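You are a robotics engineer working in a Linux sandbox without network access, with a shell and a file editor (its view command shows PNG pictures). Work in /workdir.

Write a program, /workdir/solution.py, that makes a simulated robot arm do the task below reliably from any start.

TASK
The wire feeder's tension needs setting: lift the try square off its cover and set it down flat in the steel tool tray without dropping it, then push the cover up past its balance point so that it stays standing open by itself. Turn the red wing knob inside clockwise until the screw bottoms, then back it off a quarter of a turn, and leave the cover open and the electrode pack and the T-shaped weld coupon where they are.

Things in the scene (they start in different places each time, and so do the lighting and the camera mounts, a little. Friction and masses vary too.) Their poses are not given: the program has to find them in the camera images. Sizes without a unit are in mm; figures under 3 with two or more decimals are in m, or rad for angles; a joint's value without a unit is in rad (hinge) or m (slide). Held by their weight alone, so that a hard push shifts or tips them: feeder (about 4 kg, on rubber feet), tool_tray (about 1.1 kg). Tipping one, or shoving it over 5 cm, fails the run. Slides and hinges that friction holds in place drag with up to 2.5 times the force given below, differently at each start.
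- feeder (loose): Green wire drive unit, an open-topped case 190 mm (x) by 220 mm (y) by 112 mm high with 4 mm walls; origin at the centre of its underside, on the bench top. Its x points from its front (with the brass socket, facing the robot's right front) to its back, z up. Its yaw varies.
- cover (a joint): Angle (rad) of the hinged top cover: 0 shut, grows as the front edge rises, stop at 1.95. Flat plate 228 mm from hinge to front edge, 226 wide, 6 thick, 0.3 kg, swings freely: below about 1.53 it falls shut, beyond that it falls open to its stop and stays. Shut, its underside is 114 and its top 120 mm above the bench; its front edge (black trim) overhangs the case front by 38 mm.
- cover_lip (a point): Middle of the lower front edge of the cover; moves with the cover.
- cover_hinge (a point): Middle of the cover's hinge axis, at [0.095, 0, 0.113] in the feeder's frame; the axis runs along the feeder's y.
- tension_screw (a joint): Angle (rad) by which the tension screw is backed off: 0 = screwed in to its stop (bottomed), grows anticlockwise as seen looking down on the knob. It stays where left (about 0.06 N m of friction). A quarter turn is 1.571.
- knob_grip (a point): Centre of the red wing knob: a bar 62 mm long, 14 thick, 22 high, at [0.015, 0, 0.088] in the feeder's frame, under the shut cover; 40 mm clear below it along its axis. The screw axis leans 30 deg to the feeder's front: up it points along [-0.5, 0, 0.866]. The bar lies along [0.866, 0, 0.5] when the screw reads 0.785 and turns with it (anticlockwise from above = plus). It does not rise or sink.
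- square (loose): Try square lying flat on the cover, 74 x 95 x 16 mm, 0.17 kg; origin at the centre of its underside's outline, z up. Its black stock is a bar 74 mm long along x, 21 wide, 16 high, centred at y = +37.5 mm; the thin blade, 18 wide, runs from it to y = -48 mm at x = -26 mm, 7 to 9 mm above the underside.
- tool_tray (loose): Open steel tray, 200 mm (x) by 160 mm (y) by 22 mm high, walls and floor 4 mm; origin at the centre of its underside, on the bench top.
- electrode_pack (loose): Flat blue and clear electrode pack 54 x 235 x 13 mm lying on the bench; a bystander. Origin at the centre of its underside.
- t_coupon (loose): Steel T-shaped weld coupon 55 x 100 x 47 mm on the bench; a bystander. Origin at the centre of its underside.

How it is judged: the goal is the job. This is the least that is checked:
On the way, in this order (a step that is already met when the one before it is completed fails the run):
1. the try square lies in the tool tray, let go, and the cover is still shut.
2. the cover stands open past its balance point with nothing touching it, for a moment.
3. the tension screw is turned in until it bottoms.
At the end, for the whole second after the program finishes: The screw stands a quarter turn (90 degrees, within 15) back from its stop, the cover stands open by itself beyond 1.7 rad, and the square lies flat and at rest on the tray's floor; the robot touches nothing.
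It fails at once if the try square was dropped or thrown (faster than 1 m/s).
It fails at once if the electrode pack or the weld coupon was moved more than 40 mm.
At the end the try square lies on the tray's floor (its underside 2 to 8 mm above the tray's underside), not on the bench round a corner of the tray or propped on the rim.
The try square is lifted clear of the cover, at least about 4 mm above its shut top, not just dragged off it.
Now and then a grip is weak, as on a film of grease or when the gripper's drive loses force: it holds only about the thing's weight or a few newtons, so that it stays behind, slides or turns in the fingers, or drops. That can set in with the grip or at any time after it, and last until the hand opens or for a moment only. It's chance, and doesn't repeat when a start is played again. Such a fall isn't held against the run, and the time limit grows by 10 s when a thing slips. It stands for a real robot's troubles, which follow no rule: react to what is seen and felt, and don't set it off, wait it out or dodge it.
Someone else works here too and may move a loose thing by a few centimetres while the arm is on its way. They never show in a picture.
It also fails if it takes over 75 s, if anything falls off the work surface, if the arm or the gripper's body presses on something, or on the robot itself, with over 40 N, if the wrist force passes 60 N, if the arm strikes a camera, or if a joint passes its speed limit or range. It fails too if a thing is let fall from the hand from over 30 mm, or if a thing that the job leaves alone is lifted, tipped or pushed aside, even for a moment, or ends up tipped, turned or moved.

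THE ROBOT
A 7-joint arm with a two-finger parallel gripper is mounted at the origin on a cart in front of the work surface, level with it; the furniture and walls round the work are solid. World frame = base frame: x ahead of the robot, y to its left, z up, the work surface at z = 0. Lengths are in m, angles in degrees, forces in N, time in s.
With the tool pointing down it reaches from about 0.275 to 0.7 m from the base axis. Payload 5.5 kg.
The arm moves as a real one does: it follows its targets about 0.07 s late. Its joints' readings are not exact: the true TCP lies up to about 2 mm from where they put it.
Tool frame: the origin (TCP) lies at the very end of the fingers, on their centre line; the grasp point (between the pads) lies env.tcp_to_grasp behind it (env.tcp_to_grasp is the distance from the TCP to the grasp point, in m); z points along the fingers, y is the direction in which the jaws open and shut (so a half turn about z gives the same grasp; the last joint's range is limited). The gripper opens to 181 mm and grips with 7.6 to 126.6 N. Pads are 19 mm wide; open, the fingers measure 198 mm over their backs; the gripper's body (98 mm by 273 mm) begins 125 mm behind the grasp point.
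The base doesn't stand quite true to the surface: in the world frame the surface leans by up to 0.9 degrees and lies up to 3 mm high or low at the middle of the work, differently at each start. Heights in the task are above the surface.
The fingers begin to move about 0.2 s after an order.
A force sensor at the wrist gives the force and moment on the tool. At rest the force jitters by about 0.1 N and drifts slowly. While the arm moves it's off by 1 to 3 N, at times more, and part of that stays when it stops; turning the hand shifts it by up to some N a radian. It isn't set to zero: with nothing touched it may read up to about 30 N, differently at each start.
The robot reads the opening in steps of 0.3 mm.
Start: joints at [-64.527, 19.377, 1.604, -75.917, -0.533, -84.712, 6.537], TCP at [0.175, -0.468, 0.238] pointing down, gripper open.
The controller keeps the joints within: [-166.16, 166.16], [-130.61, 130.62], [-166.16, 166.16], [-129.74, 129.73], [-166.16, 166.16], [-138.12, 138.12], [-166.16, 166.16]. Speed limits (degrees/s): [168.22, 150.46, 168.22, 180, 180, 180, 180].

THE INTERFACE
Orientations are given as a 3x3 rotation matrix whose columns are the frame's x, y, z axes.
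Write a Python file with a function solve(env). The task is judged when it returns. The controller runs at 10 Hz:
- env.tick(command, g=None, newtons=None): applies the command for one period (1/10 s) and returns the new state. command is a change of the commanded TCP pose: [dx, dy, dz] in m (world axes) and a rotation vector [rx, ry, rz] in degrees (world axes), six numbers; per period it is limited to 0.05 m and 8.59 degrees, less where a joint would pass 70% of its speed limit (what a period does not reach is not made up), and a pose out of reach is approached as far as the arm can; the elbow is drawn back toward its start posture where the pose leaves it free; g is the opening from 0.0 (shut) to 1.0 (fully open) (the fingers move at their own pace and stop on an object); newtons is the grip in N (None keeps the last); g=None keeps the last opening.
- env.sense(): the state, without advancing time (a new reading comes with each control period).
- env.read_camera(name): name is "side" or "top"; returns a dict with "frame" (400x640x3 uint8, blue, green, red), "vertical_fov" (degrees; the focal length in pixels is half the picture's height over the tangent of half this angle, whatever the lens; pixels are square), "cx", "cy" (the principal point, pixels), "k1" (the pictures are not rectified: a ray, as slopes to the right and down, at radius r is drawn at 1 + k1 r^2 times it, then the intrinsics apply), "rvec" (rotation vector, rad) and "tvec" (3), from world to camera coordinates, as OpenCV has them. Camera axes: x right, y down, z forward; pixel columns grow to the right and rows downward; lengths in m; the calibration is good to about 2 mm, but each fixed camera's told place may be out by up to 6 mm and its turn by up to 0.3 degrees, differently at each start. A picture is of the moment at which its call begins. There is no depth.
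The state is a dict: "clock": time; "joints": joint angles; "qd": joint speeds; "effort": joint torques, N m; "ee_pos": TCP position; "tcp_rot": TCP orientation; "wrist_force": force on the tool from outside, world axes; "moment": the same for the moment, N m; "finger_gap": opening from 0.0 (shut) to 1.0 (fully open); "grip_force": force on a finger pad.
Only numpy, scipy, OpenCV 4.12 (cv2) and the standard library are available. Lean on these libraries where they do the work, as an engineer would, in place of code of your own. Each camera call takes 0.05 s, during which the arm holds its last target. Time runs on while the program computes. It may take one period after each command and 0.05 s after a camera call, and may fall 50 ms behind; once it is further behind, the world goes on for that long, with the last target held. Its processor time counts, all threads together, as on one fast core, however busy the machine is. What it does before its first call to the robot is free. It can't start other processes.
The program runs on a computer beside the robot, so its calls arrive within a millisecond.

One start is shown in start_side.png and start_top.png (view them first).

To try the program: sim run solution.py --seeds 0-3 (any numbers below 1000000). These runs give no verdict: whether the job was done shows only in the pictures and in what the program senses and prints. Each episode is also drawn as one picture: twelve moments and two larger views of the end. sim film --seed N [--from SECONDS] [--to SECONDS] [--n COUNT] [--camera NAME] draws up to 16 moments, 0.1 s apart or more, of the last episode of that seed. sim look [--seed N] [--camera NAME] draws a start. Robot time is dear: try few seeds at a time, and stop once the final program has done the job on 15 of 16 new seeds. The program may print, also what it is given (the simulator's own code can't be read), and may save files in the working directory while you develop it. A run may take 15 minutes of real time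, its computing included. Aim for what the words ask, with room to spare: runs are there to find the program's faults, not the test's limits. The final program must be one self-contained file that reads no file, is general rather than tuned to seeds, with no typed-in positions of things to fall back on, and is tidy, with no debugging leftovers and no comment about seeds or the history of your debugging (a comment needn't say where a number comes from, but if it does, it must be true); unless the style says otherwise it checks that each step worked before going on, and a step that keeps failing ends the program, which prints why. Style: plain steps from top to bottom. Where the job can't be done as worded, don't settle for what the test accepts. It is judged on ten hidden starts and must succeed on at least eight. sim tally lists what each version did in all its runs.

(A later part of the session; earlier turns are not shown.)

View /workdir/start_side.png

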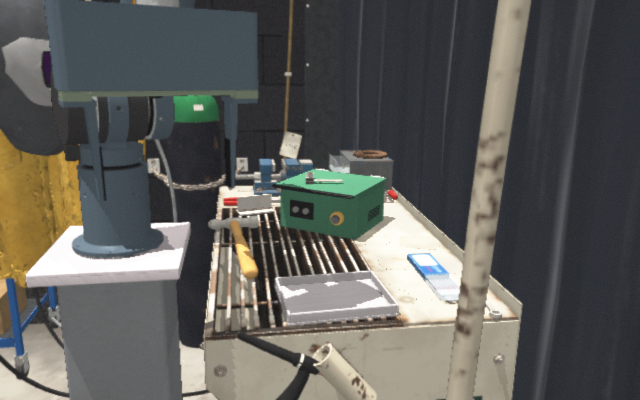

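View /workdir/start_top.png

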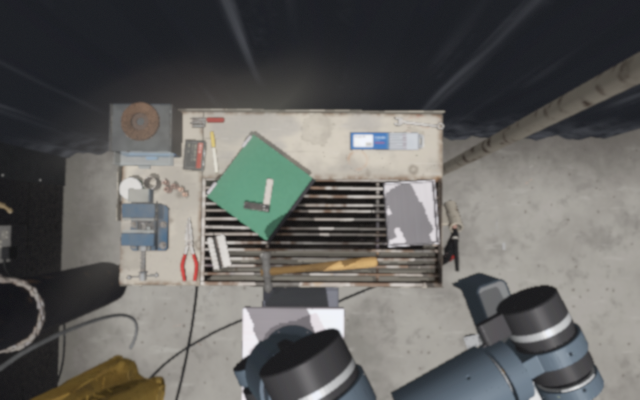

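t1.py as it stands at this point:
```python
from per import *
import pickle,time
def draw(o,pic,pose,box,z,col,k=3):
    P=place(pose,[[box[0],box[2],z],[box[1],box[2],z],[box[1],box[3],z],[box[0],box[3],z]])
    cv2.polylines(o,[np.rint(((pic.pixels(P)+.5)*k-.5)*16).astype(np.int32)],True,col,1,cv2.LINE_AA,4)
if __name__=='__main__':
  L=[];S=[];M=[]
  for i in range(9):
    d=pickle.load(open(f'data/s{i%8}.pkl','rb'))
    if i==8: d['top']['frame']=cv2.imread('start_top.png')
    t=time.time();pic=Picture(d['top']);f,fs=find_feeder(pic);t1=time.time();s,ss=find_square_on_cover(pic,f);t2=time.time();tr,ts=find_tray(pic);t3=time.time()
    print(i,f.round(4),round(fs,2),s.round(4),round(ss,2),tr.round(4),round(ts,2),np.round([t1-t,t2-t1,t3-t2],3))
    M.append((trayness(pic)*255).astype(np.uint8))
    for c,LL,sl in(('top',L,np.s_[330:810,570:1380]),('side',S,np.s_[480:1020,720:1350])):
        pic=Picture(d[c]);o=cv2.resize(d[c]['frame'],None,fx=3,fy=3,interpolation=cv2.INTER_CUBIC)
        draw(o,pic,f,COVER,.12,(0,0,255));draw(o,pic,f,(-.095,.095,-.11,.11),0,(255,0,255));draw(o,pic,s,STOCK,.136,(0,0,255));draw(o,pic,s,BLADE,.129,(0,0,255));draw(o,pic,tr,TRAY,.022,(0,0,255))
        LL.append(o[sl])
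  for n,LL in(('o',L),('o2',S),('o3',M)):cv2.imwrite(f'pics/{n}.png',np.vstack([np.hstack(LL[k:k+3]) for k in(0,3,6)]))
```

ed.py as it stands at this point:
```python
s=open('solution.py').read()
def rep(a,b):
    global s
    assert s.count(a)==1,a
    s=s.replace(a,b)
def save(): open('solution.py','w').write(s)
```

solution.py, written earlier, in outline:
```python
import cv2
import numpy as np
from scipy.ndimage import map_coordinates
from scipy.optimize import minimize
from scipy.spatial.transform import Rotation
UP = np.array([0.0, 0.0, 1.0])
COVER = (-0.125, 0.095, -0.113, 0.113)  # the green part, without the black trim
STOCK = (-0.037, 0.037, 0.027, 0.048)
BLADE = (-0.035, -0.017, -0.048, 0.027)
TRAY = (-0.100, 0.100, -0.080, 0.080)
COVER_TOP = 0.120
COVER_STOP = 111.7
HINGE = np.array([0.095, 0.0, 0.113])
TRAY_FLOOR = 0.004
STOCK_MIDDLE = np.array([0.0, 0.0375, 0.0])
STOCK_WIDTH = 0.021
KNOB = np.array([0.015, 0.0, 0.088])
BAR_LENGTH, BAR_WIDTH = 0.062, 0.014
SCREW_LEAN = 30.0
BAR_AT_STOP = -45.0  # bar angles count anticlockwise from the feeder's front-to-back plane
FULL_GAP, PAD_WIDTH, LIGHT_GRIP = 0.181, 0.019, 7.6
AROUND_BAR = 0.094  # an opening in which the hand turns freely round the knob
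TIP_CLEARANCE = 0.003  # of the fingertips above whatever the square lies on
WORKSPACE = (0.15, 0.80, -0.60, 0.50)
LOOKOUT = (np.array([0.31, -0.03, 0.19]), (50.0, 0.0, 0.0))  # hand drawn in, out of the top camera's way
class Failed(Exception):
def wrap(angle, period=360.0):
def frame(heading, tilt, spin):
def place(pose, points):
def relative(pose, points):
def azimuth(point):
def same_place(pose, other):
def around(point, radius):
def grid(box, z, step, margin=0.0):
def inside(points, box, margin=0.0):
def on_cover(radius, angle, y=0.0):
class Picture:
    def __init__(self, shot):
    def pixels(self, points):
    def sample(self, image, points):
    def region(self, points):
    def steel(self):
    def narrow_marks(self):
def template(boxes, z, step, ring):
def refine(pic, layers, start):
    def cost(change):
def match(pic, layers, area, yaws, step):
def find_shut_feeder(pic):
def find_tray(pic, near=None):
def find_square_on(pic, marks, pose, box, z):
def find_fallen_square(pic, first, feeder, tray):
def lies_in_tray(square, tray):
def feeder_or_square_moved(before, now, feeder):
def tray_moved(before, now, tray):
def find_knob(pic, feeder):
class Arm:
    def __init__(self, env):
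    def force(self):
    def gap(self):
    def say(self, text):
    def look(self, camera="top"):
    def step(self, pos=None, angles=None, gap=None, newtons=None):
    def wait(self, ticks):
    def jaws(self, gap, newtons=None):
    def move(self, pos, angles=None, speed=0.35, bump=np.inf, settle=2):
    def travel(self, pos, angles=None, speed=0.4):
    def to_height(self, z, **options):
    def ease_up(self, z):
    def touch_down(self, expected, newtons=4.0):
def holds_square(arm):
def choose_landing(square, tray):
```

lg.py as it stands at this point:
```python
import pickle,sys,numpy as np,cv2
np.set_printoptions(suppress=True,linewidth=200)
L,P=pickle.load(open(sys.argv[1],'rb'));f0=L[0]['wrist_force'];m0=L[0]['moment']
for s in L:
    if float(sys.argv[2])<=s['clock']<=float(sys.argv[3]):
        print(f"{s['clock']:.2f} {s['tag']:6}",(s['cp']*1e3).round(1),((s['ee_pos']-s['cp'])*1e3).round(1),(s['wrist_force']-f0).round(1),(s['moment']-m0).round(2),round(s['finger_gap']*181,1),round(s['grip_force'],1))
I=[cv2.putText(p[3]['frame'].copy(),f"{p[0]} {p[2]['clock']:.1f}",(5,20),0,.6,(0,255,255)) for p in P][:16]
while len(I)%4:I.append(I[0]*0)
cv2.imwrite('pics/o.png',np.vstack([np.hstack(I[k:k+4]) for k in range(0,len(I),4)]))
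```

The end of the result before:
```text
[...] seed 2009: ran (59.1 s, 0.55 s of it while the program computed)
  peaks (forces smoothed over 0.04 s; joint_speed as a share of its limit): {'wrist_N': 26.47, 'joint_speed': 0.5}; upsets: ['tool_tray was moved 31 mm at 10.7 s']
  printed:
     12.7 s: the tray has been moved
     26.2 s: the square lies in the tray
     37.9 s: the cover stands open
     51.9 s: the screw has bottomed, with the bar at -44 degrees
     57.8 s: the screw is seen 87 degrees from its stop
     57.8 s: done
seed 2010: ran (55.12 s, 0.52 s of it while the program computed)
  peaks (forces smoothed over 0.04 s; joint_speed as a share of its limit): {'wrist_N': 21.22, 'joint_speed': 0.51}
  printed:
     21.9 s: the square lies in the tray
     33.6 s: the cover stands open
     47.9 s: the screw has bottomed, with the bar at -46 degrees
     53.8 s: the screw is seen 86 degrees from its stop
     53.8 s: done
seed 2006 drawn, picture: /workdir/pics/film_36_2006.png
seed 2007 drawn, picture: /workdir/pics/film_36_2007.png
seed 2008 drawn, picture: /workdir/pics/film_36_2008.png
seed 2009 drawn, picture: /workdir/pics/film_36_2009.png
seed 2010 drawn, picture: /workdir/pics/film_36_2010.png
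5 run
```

```bash
cd /workdir; sim film --seed 2006 --from 30.4 --to 31.9 --n 4 --camera side; cat solution.py harness.py > dev.py; sim run dev.py --seeds 2006
```

```text
picture: /workdir/pics/part_0_2006.png
seed 2006: ran (45.43 s, 0.43 s of it while the program computed)
  peaks (forces smoothed over 0.04 s; joint_speed as a share of its limit): {'wrist_N': 24.55, 'joint_speed': 0.49}; upsets: ['tool_tray was moved 24 mm at 11.3 s']
  printed:
             find_shut_feeder [0.5803, 0.0822, 50.247] 0.79
             find_tray [0.5135, -0.2915, -13.1075] 0.77
             find_square_on [0.5417, 0.0759, 44.4004] 0.66
             find_tray [0.5128, -0.291, -13.2504] 0.85
     13.3 s: the tray has been moved
             find_tray [0.5283, -0.2729, -13.0679] 0.82
             find_shut_feeder [0.5804, 0.0822, 50.263] 0.83
             find_tray [0.5287, -0.2733, -12.9199] 0.76
             find_square_on [0.6108, 0.2084, 50.1494] 0.03
             find_square_on [0.5366, -0.2784, 75.155] 0.66
     26.3 s: the square lies in the tray
             find_shut_feeder [0.5805, 0.0823, 50.2971] 0.83
     31.4 s: bumped into the feeder's front
             find_shut_feeder [0.5805, 0.0823, 50.3612] 0.83
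             find_shut_feeder [0.5805, 0.0823, 50.344] 0.83
     36.8 s: bumped into the feeder's front
             find_shut_feeder [0.5805, 0.0824, 50.2296] 0.83
             find_shut_feeder [0.5805, 0.0822, 50.3203] 0.83
     42.3 s: bumped into the feeder's front
             find_shut_feeder [0.5804, 0.0821, 50.3012] 0.83
     44.1 s: giving up: the cover does not stay open
    id 48500
seed 2006 drawn, picture: /workdir/pics/film_37_2006.png
1 run
```

```bash
cd /workdir; python3 lg.py data/r48500.pkl 29.3 31.9 | cut -c1-130; python3 - <<'E'
from solution import *
import pickle
L,P=pickle.load(open('data/r48500.pkl','rb'));f=(0.5805, 0.0823, 50.3)
for s in L:
    if 30.8<s['clock']<31.6:print(s['clock'],relative(f,s['ee_pos']).round(4))
print([ (round(s['clock'],1),round(s['ee_pos'][2],4)) for s in L if s['tag']=='pick_square' and s['grip_force']>2][:2])
from t1 import draw
pic=Picture(P[2][3]);o=cv2.resize(P[2][3]['frame'],None,fx=3,fy=3,interpolation=cv2.INTER_CUBIC);draw(o,pic,f,COVER,.12,(0,0,255));draw(o,pic,f,(-.095,.095,-.11,.11),0,(255,0,255));cv2.imwrite('pics/o2.png',cv2.resize(o[450:850,800:1300],None,fx=2,fy=2))
E
```

View /workdir/pics/part_0_2006.png

View /workdir/pics/o2.png

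```text
29.38 open_cover [469.3 -51.6  99.4] [-3.3 -6.4  6.5] [-3.3 -1.5  1.1] [-0.82  0.59  0.04] 0.3 0.0
29.48 open_cover [474.2 -45.7  90.8] [-3.  -5.4  5.7] [-3.1 -0.9 -0.5] [-0.81  0.59  0.04] 0.3 0.0
29.58 open_cover [478.1 -41.   83.9] [-2.3 -3.8  4.4] [-2.3  0.5 -0.5] [-0.79  0.58  0.05] 0.3 0.0
29.68 open_cover [480.6 -38.   79.5] [-1.6 -2.   2.6] [-2.5 -0.6 -0.9] [-0.81  0.59  0.05] 0.3 0.0
29.78 open_cover [481.5 -36.9  78. ] [-0.8 -0.4  0.7] [-3.  -0.1 -0.4] [-0.84  0.6   0.03] 0.3 0.0
29.88 open_cover [481.5 -36.9  78. ] [ 0.   0.9 -0. ] [-3.1 -0.1 -0.4] [-0.83  0.57  0.02] 0.3 0.0
29.98 open_cover [481.5 -36.9  78. ] [ 0.4  2.  -0.1] [-2.5 -0.6 -0.7] [-0.82  0.58  0.04] 0.3 0.0
30.08 open_cover [481.8 -36.6  77.9] [ 0.4  1.7 -0.3] [-2.5 -1.  -0.7] [-0.83  0.58  0.06] 0.3 0.0
30.18 open_cover [482.7 -35.4  77.7] [ 0.   0.8 -0.4] [-2.8 -1.1 -0.9] [-0.85  0.59  0.05] 0.3 0.0
30.28 open_cover [484.2 -33.7  77.3] [-0.3 -0.4  0.1] [-2.9 -0.9 -0.3] [-0.81  0.6   0.05] 0.3 0.0
30.38 open_cover [486.2 -31.3  76.9] [-0.7 -2.1  0.5] [-3.1 -1.1 -0.4] [-0.82  0.6   0.03] 0.3 0.0
30.48 open_cover [488.5 -28.4  76.3] [-1.4 -4.   0.6] [-3.4 -1.2  0.1] [-0.83  0.6   0.04] 0.3 0.0
30.58 open_cover [491.2 -25.3  75.7] [-2.3 -4.3  0.3] [-2.4 -0.9 -0.1] [-0.82  0.57  0.04] 0.3 0.0
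30.68 open_cover [493.9 -21.9  75. ] [-3.  -3.8 -0.1] [-3.3 -0.9 -0.1] [-0.85  0.63  0.08] 0.3 0.0
30.78 open_cover [496.7 -18.6  74.3] [-2.5 -2.9  0.2] [-2.2 -1.1  0.3] [-0.81  0.57  0.06] 0.3 0.0
30.88 open_cover [499.3 -15.4  73.7] [-2.  -2.3  0.4] [-2.9 -1.  -0.3] [-0.81  0.58  0.04] 0.3 0.0
30.98 open_cover [501.7 -12.6  73.1] [-1.6 -1.9  0.6] [-2.5 -0.6 -1.1] [-0.82  0.58  0.06] 0.3 0.0
31.08 open_cover [503.7 -10.2  72.7] [-1.2 -1.5  0.6] [-2.4 -1.2 -0.2] [-0.81  0.57  0.05] 0.3 0.0
31.18 open_cover [505.2  -8.4  72.3] [-0.8 -1.2  0.7] [-2.4 -1.2 -0.7] [-0.8   0.59  0.04] 0.3 0.0
31.28 open_cover [506.1  -7.3  72.1] [-0.7 -1.2  0.4] [-7.5 -5.5 -0.2] [-1.56  1.32  0.18] 0.3 2.3
31.38 open_cover [504.2  -9.5  72.5] [ 1.3  1.3 -0.3] [-7.8 -7.5 -0. ] [-1.92  1.41  0.02] 0.3 2.9
31.48 open_cover [503.  -11.   72.9] [ 2.5  1.8 -0.6] [-3.7 -0.3 -1.2] [-0.9   0.78  0.13] 0.3 0.4
31.58 open_cover [499.3 -15.4  74.2] [ 4.8  5.2 -0.1] [-1.9 -0.2  0. ] [-0.77  0.53  0.  ] 0.3 0.1
31.68 open_cover [493.6 -22.3  76.1] [ 5.1  8.3 -0.3] [-3.2 -0.7 -0.5] [-0.81  0.57  0.06] 0.3 0.0
31.78 open_cover [486.4 -31.   78.6] [ 4.6  9.8 -0.8] [-2.7 -0.7  0.6] [-0.8   0.56  0.04] 0.3 0.0
31.88 open_cover [478.5 -40.5  81.3] [ 2.6  9.2 -1.9] [-3.7  0.3 -0.1] [-0.82  0.64  0.09] 0.3 0.0
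30.8833 [-1.301e-01  1.000e-04  7.410e-02]
30.9833 [-0.1258  0.      0.0737]
31.0833 [-0.1222 -0.      0.0733]
31.1833 [-1.193e-01 -1.000e-04  7.300e-02]
31.2833 [-0.1179 -0.0003  0.0724]
31.3833 [-1.175e-01 -1.000e-04  7.220e-02]
31.4833 [-0.1183 -0.0007  0.0724]
31.5833 [-0.12   -0.0003  0.0741]
[(7.5, np.float64(0.117)), (7.6, np.float64(0.117))]
```

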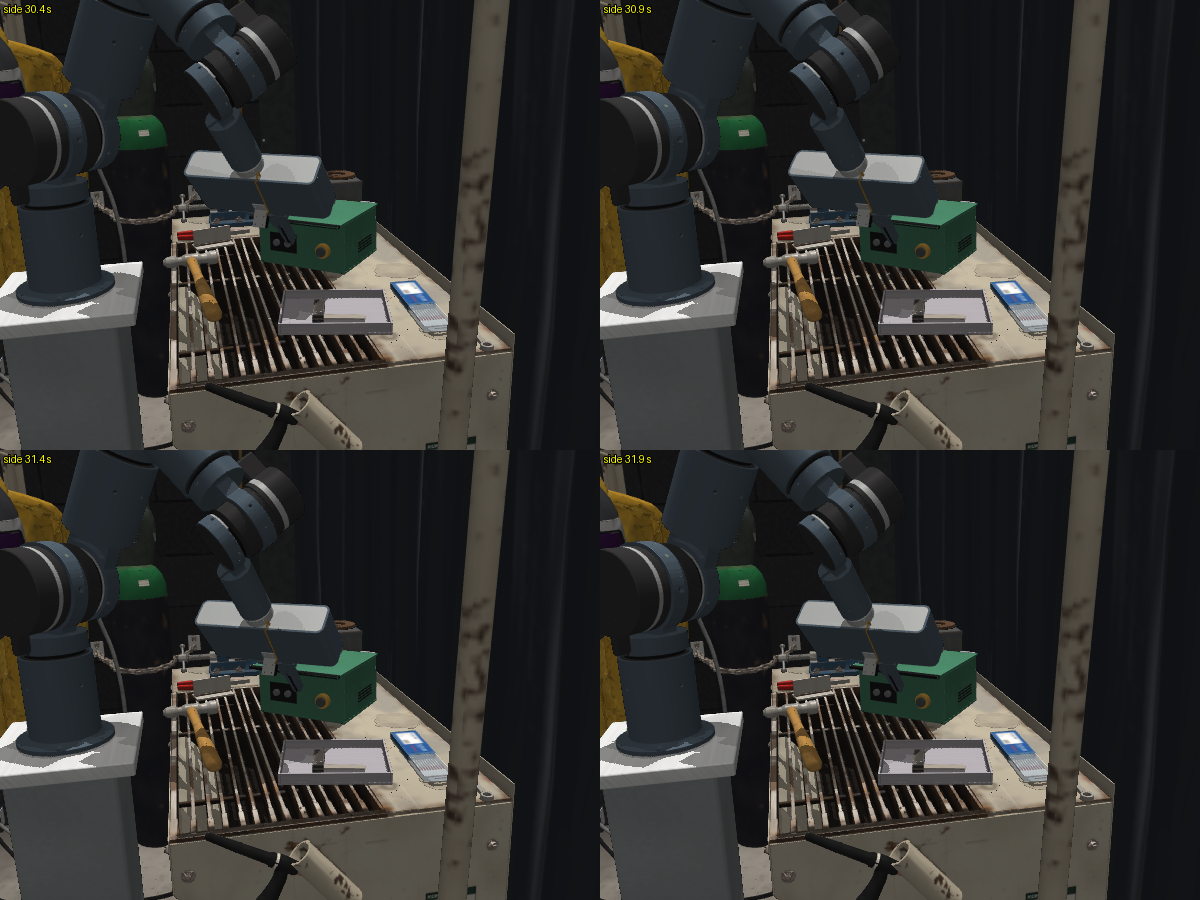

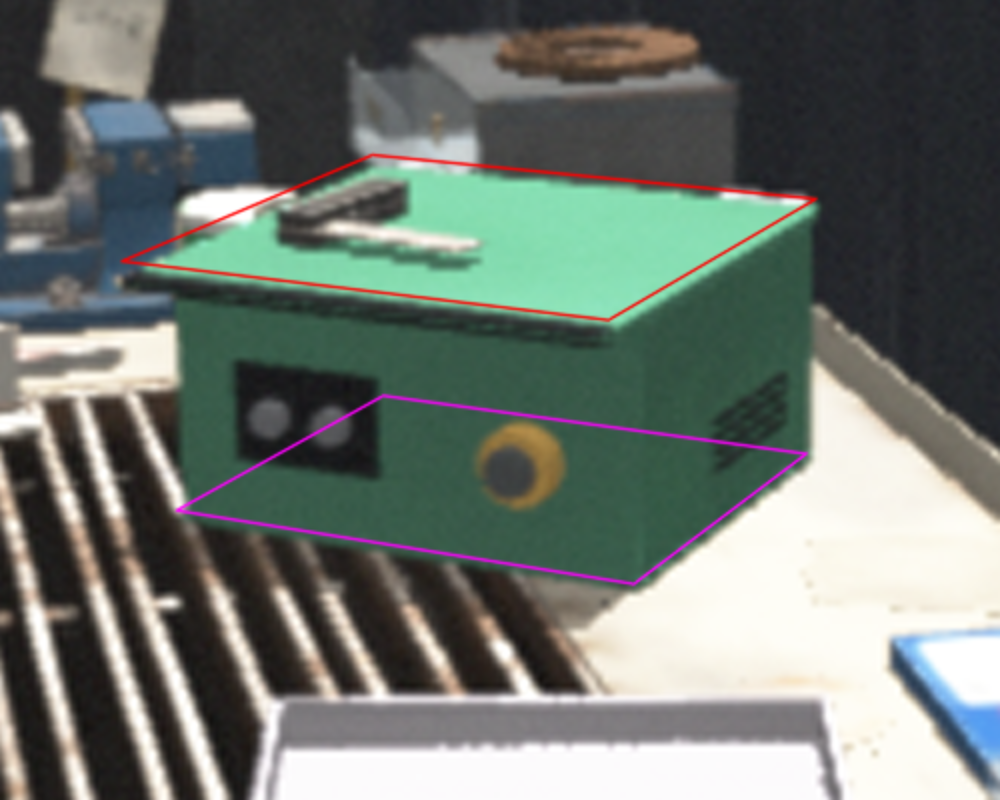

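```bash
cd /workdir; python3 - <<'E'
from ed import *
import ed
a=ed.s.index("        arm.move(place(feeder, [-0.155, 0, 0.078])");b=ed.s.index("        stand_back(arm, feeder)\n        pic")
ed.s=ed.s[:a]+'''
        aside = -0.01  # between the dials and the socket
        under_lip = place(feeder, [-0.116, aside, 0.058])
        arm.move(place(feeder, [-0.155, aside, 0.062]), speed=0.15)
        if not arm.move(under_lip, speed=0.05, bump=6, settle=0):
            arm.say("touched the feeder's front: lifting from here")
            feeder = feeder + np.r_[(arm.pos - under_lip)[:2], 0]

        zero = arm.force
        for angle in np.r_[-14:1:1.25, 1:6:2.0, 8:103:3.0]:
            radius = np.interp(angle, [-15, -8, 0, 12, 70], [0.218, 0.213, 0.211, 0.211, 0.196])  # straight up at first
            arm.step(place(feeder, on_cover(radius, angle, aside)))
            if np.linalg.norm(arm.force - zero) > 20:
                raise Failed("the cover is blocked")
        arm.wait(2)

'''+ed.s[b:]
save()
E
cat solution.py harness.py > dev.py; sim run dev.py --seeds 2006;  python3 lg.py data/r48500.pkl 30.3 36.5 | cut -c1-130 | awk 'NR%2'
```

```text
seed 2006: ran (59.13 s, 0.28 s of it while the program computed)
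  peaks (forces smoothed over 0.04 s; joint_speed as a share of its limit): {'wrist_N': 24.38, 'joint_speed': 0.51}; upsets: ['tool_tray was moved 24 mm at 11.2 s']
  printed:
             find_shut_feeder [0.5803, 0.0822, 50.247] 0.79
             find_tray [0.5135, -0.2915, -13.1075] 0.77
             find_square_on [0.5417, 0.0759, 44.4004] 0.66
             find_tray [0.5129, -0.2909, -13.2665] 0.85
     13.2 s: the tray has been moved
             find_tray [0.5285, -0.2728, -13.1431] 0.82
             find_shut_feeder [0.5803, 0.0821, 50.3327] 0.84
             find_tray [0.5287, -0.2732, -12.9212] 0.76
             find_square_on [0.6692, 0.089, 231.5139] 0.03
             find_square_on [0.5368, -0.2782, 74.9259] 0.66
     26.2 s: the square lies in the tray
             find_shut_feeder [0.5805, 0.0823, 50.2363] 0.83
     38.0 s: the cover stands open
     51.9 s: the screw has bottomed, with the bar at -45 degrees
     57.8 s: the screw is seen 87 degrees from its stop
     57.8 s: done
    id 48500
seed 2006 drawn, picture: /workdir/pics/film_38_2006.png
1 run
30.32 open_cover [491.7 -40.   61.6] [-0.6 -0.6 -0.2] [-3.  -0.8 -0.9] [-0.83  0.61  0.06] 0.3 0.0
30.52 open_cover [496.1 -34.8  60.9] [-1.5 -4.1  0.4] [-3.4 -1.  -0.2] [-0.84  0.59  0.04] 0.3 0.0
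30.73 open_cover [501.5 -28.3  60. ] [-3.1 -3.7 -0.2] [-2.5 -1.4 -0.3] [-0.85  0.64  0.07] 0.3 0.0
30.93 open_cover [506.9 -21.8  59.1] [-2.  -2.3  0.3] [-2.5 -0.8 -0.6] [-0.81  0.57  0.05] 0.3 0.0
31.12 open_cover [511.2 -16.6  58.4] [-1.2 -1.5  0.5] [-2.5 -1.  -0.8] [-0.81  0.58  0.05] 0.3 0.0
31.32 open_cover [513.6 -13.7  58.1] [-0.6 -0.7  0.4] [-2.8 -0.5 -0.8] [-0.81  0.58  0.04] 0.3 0.0
31.52 open_cover [514.1 -13.2  60.4] [ 0.2 -0.2 -1.4] [-3.2 -0.4 -0.8] [-0.82  0.6   0.06] 0.3 0.0
31.73 open_cover [513.9 -13.4  70. ] [ 0.   1.3 -2.9] [-2.3 -0.9 -0.5] [-0.82  0.59  0.04] 0.3 0.0
31.93 open_cover [513.9 -13.3  79.6] [-1.1  2.3 -2.5] [-4.7 -3.  -1.7] [-1.32  1.16  0.22] 0.3 1.6
32.12 open_cover [513.8 -13.5  88.9] [-0.2  2.2 -2.2] [-4.  -0.3 -2. ] [-0.97  0.92  0.24] 0.3 0.7
32.33 open_cover [513.7 -13.7  98.2] [ 0.2  0.3 -2.1] [-3.  -1.  -1.8] [-1.04  0.79  0.08] 0.3 0.6
32.52 open_cover [513.8 -13.5 107.5] [ 0.  -0.2 -2. ] [-2.2 -0.8 -1.9] [-1.03  0.77  0.07] 0.3 0.6
32.73 open_cover [514.  -13.3 116.7] [ 0.1 -0.2 -2. ] [-2.6 -1.4 -1.4] [-1.03  0.76  0.04] 0.3 0.6
32.92 open_cover [514.5 -12.7 131.4] [-0.4 -0.4 -4. ] [-2.4 -1.4 -1.7] [-1.03  0.82  0.09] 0.3 0.6
33.12 open_cover [516.4 -10.3 153.3] [-0.7 -1.1 -5.6] [-2.8 -0.3 -2.6] [-1.04  0.81  0.11] 0.3 0.6
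33.33 open_cover [520.6  -5.2 174.3] [-1.2 -2.6 -4.7] [-2.8 -0.5 -1.8] [-1.04  0.8   0.07] 0.3 0.6
33.52 open_cover [526.4   1.6 194.3] [-2.1 -4.6 -5.1] [-2.5 -0.2 -2.2] [-1.05  0.83  0.11] 0.3 0.6
33.73 open_cover [533.3  10.  213.2] [-2.  -4.1 -4.6] [-2.1 -3.2 -1.5] [-1.31  0.64 -0.2 ] 0.3 0.8
33.92 open_cover [541.5  19.8 230.6] [-2.2 -3.5 -4.1] [-2.  -1.7 -2.9] [-1.2   0.63 -0.14] 0.3 0.6
34.12 open_cover [550.7  30.8 246.5] [-2.6 -3.4 -3.8] [-2.3 -1.6 -2. ] [-1.13  0.7  -0.04] 0.3 0.6
34.33 open_cover [560.8  43.  260.7] [-2.9 -3.6 -3.3] [-3.  -1.5 -2.7] [-1.12  0.81  0.06] 0.3 0.6
34.52 open_cover [571.8  56.2 273. ] [-3.3 -3.8 -2.8] [-2.7 -2.4 -2.4] [-1.19  0.66 -0.08] 0.3 0.5
34.73 open_cover [583.4  70.2 283.4] [-4.9 -3.2 -2.2] [-3.  -2.4 -0.1] [-1.14  0.63 -0.08] 0.3 0.5
34.92 open_cover [595.6  84.8 291.8] [-4.1 -3.7 -0.6] [-3.5 -1.8 -1.7] [-1.01  0.8   0.11] 0.3 0.4
35.12 open_cover [608.1  99.9 298.3] [-3.6 -4.2  1.5] [-3.2 -1.5 -1.2] [-0.93  0.76  0.11] 0.3 0.3
35.33 open_cover [620.7 115.  304. ] [-3.5 -4.4 -0.3] [-3.2 -0.8 -0.8] [-0.82  0.68  0.11] 0.3 0.2
35.52 open_cover [633.6 130.5 307.5] [-3.5 -4.6 -0.2] [-3.  -0.5 -0.3] [-0.89  0.65  0.04] 0.3 0.1
35.73 open_cover [646.7 146.3 309. ] [-3.5 -4.5  0.4] [-2.  -0.7 -0.7] [-0.85  0.59  0.07] 0.3 0.0
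35.92 open_cover [659.8 162.  308.3] [-3.5 -4.5  0.8] [-2.2 -0.9 -0.2] [-0.82  0.59  0.04] 0.3 0.0
36.12 open_cover [672.8 177.7 305.4] [-3.5 -4.5  1.4] [-2.9 -0.   0.2] [-0.81  0.58  0.03] 0.3 0.0
36.33 open_cover [672.8 177.7 305.4] [ 0.1  2.5 -0.8] [-2.7 -1.  -0.6] [-0.83  0.58  0.05] 0.3 0.0
```

```bash
cd /workdir; awk 'length>120' solution.py; sim run solution.py --seeds 3000-3007 | grep -v drawn
```

```text
seed 3000: ran (59.38 s, 0.62 s of it while the program computed)
  peaks (forces smoothed over 0.04 s; joint_speed as a share of its limit): {'wrist_N': 16.13, 'joint_speed': 0.51}; upsets: ['tool_tray was moved 17 mm at 11.1 s']
  printed:
     13.0 s: the tray has been moved
     26.2 s: the square lies in the tray
     38.1 s: the cover stands open
     52.1 s: the screw has bottomed, with the bar at -46 degrees
     58.0 s: the screw is seen 88 degrees from its stop
     58.0 s: done
seed 3001: ran (54.23 s, 0.72 s of it while the program computed)
  peaks (forces smoothed over 0.04 s; joint_speed as a share of its limit): {'wrist_N': 22.31, 'joint_speed': 0.48}
  printed:
     20.7 s: the square lies in the tray
     32.5 s: the cover stands open
     47.0 s: the screw has bottomed, with the bar at -46 degrees
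     52.9 s: the screw is seen 86 degrees from its stop
     52.9 s: done
seed 3002: ran (54.24 s, 0.84 s of it while the program computed)
  peaks (forces smoothed over 0.04 s; joint_speed as a share of its limit): {'wrist_N': 22.4, 'joint_speed': 0.51}
  printed:
     20.8 s: the square lies in the tray
     32.6 s: the cover stands open
     47.0 s: the screw has bottomed, with the bar at -45 degrees
     52.9 s: the screw is seen 86 degrees from its stop
     52.9 s: done
seed 3003: ran (63.94 s, 1.04 s of it while the program computed)
  peaks (forces smoothed over 0.04 s; joint_speed as a share of its limit): {'wrist_N': 22.34, 'joint_speed': 0.52}
  printed:
     10.1 s: the square is not in the fingers
     30.5 s: the square lies in the tray
     42.4 s: the cover stands open
     56.7 s: the screw has bottomed, with the bar at -45 degrees
     62.6 s: the screw is seen 87 degrees from its stop
     62.6 s: done
seed 3004: ran (57.28 s, 0.88 s of it while the program computed)
  peaks (forces smoothed over 0.04 s; joint_speed as a share of its limit): {'wrist_N': 23.99, 'joint_speed': 0.5}
  printed:
      3.7 s: the square has been moved
     23.9 s: the square lies in the tray
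     35.8 s: the cover stands open
     50.0 s: the screw has bottomed, with the bar at -45 degrees
     55.9 s: the screw is seen 87 degrees from its stop
     55.9 s: done
seed 3005: ran (58.69 s, 0.64 s of it while the program computed)
  peaks (forces smoothed over 0.04 s; joint_speed as a share of its limit): {'wrist_N': 17.71, 'joint_speed': 0.5}; upsets: ['tool_tray was moved 35 mm at 10.7 s']
  printed:
     12.5 s: the tray has been moved
     25.9 s: the square lies in the tray
     37.8 s: the cover stands open
     51.4 s: the screw has bottomed, with the bar at -45 degrees
     57.3 s: the screw is seen 86 degrees from its stop
     57.3 s: done
seed 3006: ran (58.41 s, 0.66 s of it while the program computed)
  peaks (forces smoothed over 0.04 s; joint_speed as a share of its limit): {'wrist_N': 25.03, 'joint_speed': 0.53}; upsets: ['tool_tray was moved 27 mm at 10.7 s']
  printed:
     12.4 s: the tray has been moved
     24.6 s: the square lies in the tray
     36.5 s: the cover stands open
     51.2 s: the screw has bottomed, with the bar at -47 degrees
     57.1 s: the screw is seen 86 degrees from its stop
     57.1 s: done
seed 3007: ran (59.7 s, 0.45 s of it while the program computed)
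  peaks (forces smoothed over 0.04 s; joint_speed as a share of its limit): {'wrist_N': 31.45, 'joint_speed': 0.48}; upsets: ['tool_tray was moved 22 mm at 11.7 s']
  printed:
     13.5 s: the tray has been moved
     26.5 s: the square lies in the tray
     38.3 s: the cover stands open
     52.5 s: the screw has bottomed, with the bar at -45 degrees
     58.4 s: the screw is seen 87 degrees from its stop
     58.4 s: done
8 run
```

```bash
cd /workdir; sim run solution.py --seeds 3008-3015 | grep -v drawn; sim film --seed 3003 --from 7.6 --to 10.2 --n 9 --camera side; python3 - <<'E'
import cv2,glob,numpy as np
O=[cv2.imread(glob.glob(f'pics/film_*_{s}.png')[0]) for s in range(3000,3016)]
T=[np.hstack([o[770:1000,130:450],o[800:1030,780:1080]]) for o in O]
for s,t in zip(range(3000,3016),T):cv2.putText(t,str(s),(4,18),0,.6,(0,255,255),2)
cv2.imwrite('pics/o.png',np.vstack([np.hstack(T[k:k+4]) for k in range(0,16,4)]))
E
sim tally solution.py | tail -30
```

View /workdir/pics/o.png

```text
seed 3008: ran (63.19 s, 0.74 s of it while the program computed)
  peaks (forces smoothed over 0.04 s; joint_speed as a share of its limit): {'wrist_N': 23.37, 'joint_speed': 0.48}; upsets: ['tool_tray was moved 26 mm at 15.1 s']
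  printed:
      3.5 s: the square has been moved
     17.1 s: the tray has been moved
     30.4 s: the square lies in the tray
     42.2 s: the cover stands open
     55.9 s: the screw has bottomed, with the bar at -46 degrees
     61.8 s: the screw is seen 86 degrees from its stop
     61.8 s: done
seed 3009: ran (54.65 s, 1.35 s of it while the program computed)
  peaks (forces smoothed over 0.04 s; joint_speed as a share of its limit): {'wrist_N': 31.33, 'joint_speed': 0.49}; upsets: ['tool_tray was moved 21 mm at 2.4 s']
  printed:
     21.1 s: the square lies in the tray
     33.0 s: the cover stands open
     47.4 s: the screw has bottomed, with the bar at -46 degrees
     53.3 s: the screw is seen 88 degrees from its stop
     53.3 s: done
seed 3010: ran (54.78 s, 1.28 s of it while the program computed)
  peaks (forces smoothed over 0.04 s; joint_speed as a share of its limit): {'wrist_N': 18.75, 'joint_speed': 0.52}; upsets: ['tool_tray was moved 18 mm at 2.6 s']
  printed:
     20.9 s: the square lies in the tray
     33.0 s: the cover stands open
     47.5 s: the screw has bottomed, with the bar at -47 degrees
     53.4 s: the screw is seen 85 degrees from its stop
     53.4 s: done
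seed 3011: ran (53.97 s, 1.07 s of it while the program computed)
  peaks (forces smoothed over 0.04 s; joint_speed as a share of its limit): {'wrist_N': 17.34, 'joint_speed': 0.48}; upsets: ['tool_tray was moved 27 mm at 2.7 s']
  printed:
     20.7 s: the square lies in the tray
     32.6 s: the cover stands open
     46.7 s: the screw has bottomed, with the bar at -46 degrees
     52.6 s: the screw is seen 88 degrees from its stop
     52.6 s: done
seed 3012: ran (53.18 s, 0.48 s of it while the program computed)
  peaks (forces smoothed over 0.04 s; joint_speed as a share of its limit): {'wrist_N': 30.09, 'joint_speed': 0.51}
  printed:
     19.8 s: the square lies in the tray
     31.7 s: the cover stands open
     45.9 s: the screw has bottomed, with the bar at -44 degrees
     51.8 s: the screw is seen 87 degrees from its stop
     51.8 s: done
seed 3013: ran (52.96 s, 0.36 s of it while the program computed)
  peaks (forces smoothed over 0.04 s; joint_speed as a share of its limit): {'wrist_N': 28.27, 'joint_speed': 0.51}
  printed:
     20.0 s: the square lies in the tray
     31.9 s: the cover stands open
     45.7 s: the screw has bottomed, with the bar at -46 degrees
     51.6 s: the screw is seen 84 degrees from its stop
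     51.6 s: done
seed 3014: ran (54.24 s, 0.64 s of it while the program computed)
  peaks (forces smoothed over 0.04 s; joint_speed as a share of its limit): {'wrist_N': 20.13, 'joint_speed': 0.52}; upsets: ['tool_tray was moved 22 mm at 11.7 s']
  printed:
     21.4 s: the square lies in the tray
     33.2 s: the cover stands open
     47.0 s: the screw has bottomed, with the bar at -45 degrees
     52.9 s: the screw is seen 86 degrees from its stop
     52.9 s: done
seed 3015: ran (53.93 s, 0.53 s of it while the program computed)
  peaks (forces smoothed over 0.04 s; joint_speed as a share of its limit): {'wrist_N': 26.45, 'joint_speed': 0.54}; upsets: ['tool_tray was moved 17 mm at 1.4 s']
  printed:
     20.8 s: the square lies in the tray
     32.6 s: the cover stands open
     46.7 s: the screw has bottomed, with the bar at -46 degrees
     52.6 s: the screw is seen 87 degrees from its stop
     52.6 s: done
8 run
picture: /workdir/pics/part_1_3003.png
versions 1-3: 10 runs
version 4, dev.py: 3 runs, on seeds 2-4; peak wrist force 65 N, highest fall 0 mm, largest shift of a thing to be left alone 0 mm
version 5, dev.py: 4 runs, on seeds 2-5; peak wrist force 32 N, highest fall 0 mm, largest shift of a thing to be left alone 0 mm
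version 6, devdrop.py: 2 runs, on seeds 111,117; peak wrist force 61 N, highest fall 2 mm, largest shift of a thing to be left alone 0 mm
version 7, dev.py: 2 runs, on seeds 100,116; peak wrist force 21 N, highest fall 0 mm, largest shift of a thing to be left alone 0 mm
version 8, devdrop.py: 1 runs, on seeds 117; peak wrist force 26 N, highest fall 3 mm, largest shift of a thing to be left alone 0 mm
version 9, devweak.py: 1 runs, on seeds 5; peak wrist force 29 N, highest fall 0 mm, largest shift of a thing to be left alone 0 mm
version 10, devdrop.py: 1 runs, on seeds 117; peak wrist force 26 N, highest fall 2 mm, largest shift of a thing to be left alone 0 mm
version 11, devweak.py: 1 runs, on seeds 5; peak wrist force 26 N, highest fall 0 mm, largest shift of a thing to be left alone 0 mm
version 12, solution.py: 11 runs, on seeds 2000-2010; peak wrist force 30 N, highest fall 0 mm, largest shift of a thing to be left alone 0 mm
version 13, dev.py: 1 runs, on seeds 2006; peak wrist force 25 N, highest fall 0 mm, largest shift of a thing to be left alone 0 mm
version 14, dev.py: 1 runs, on seeds 2006; peak wrist force 24 N, highest fall 0 mm, largest shift of a thing to be left alone 0 mm
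version 15, solution.py as it stands: 16 runs, on seeds 3000-3015; peak wrist force 31 N, highest fall 0 mm, largest shift of a thing to be left alone 0 mm
```

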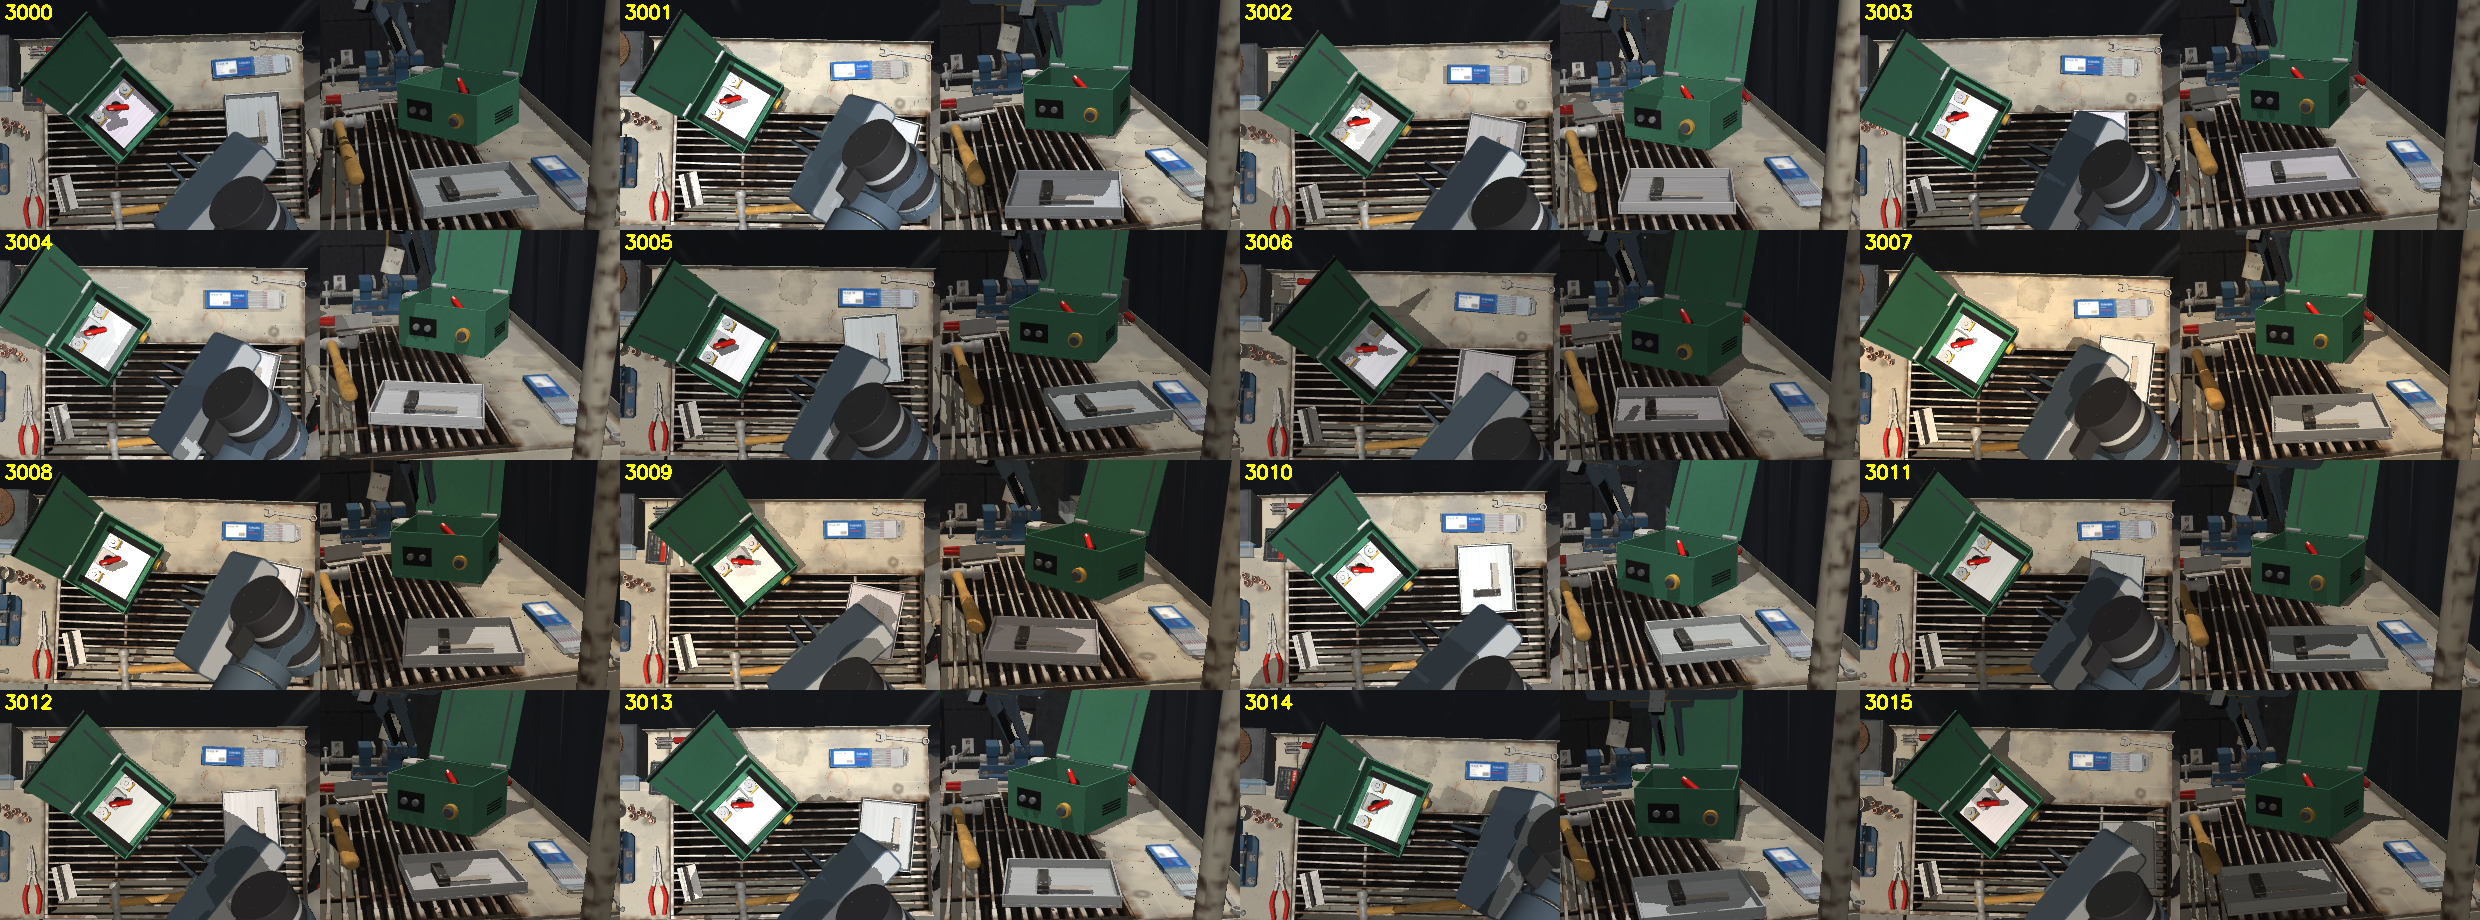

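View /workdir/pics/part_1_3003.png

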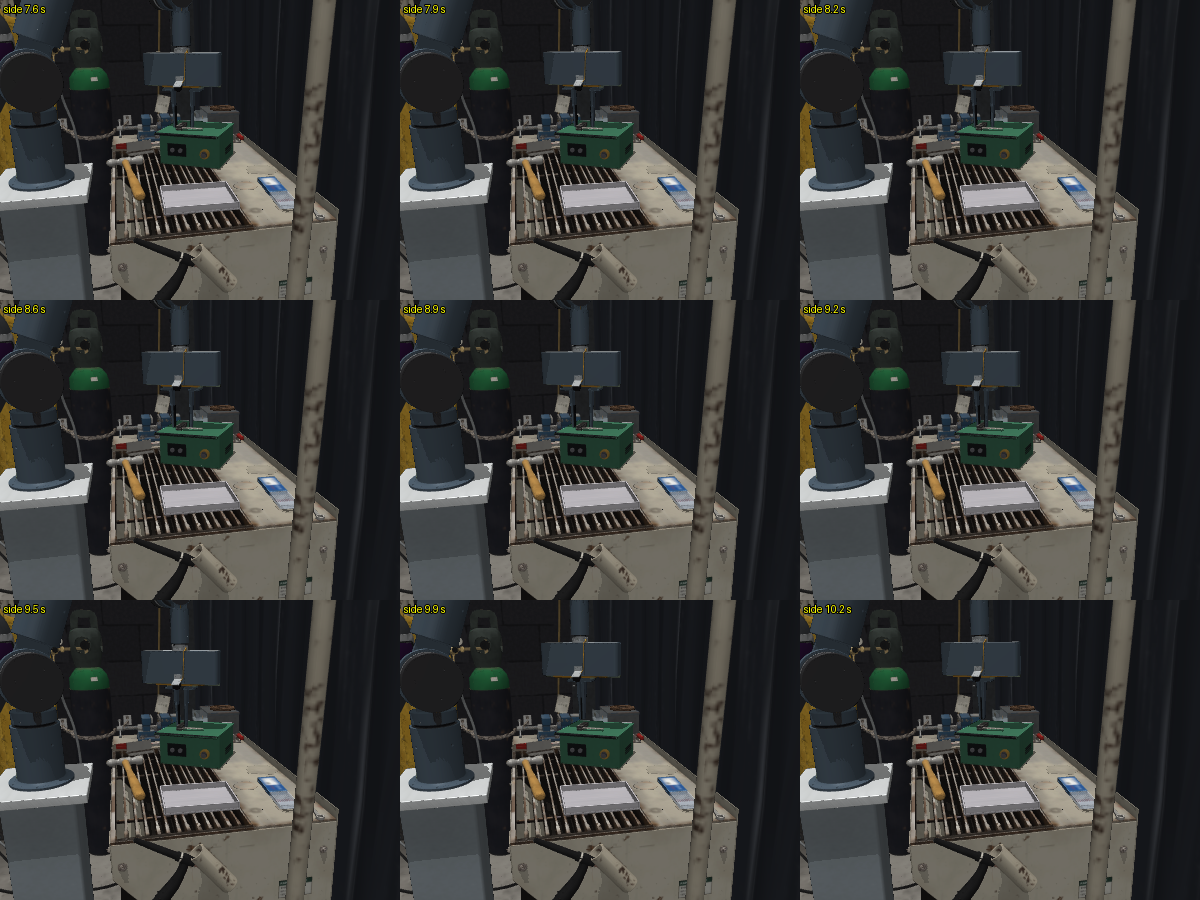

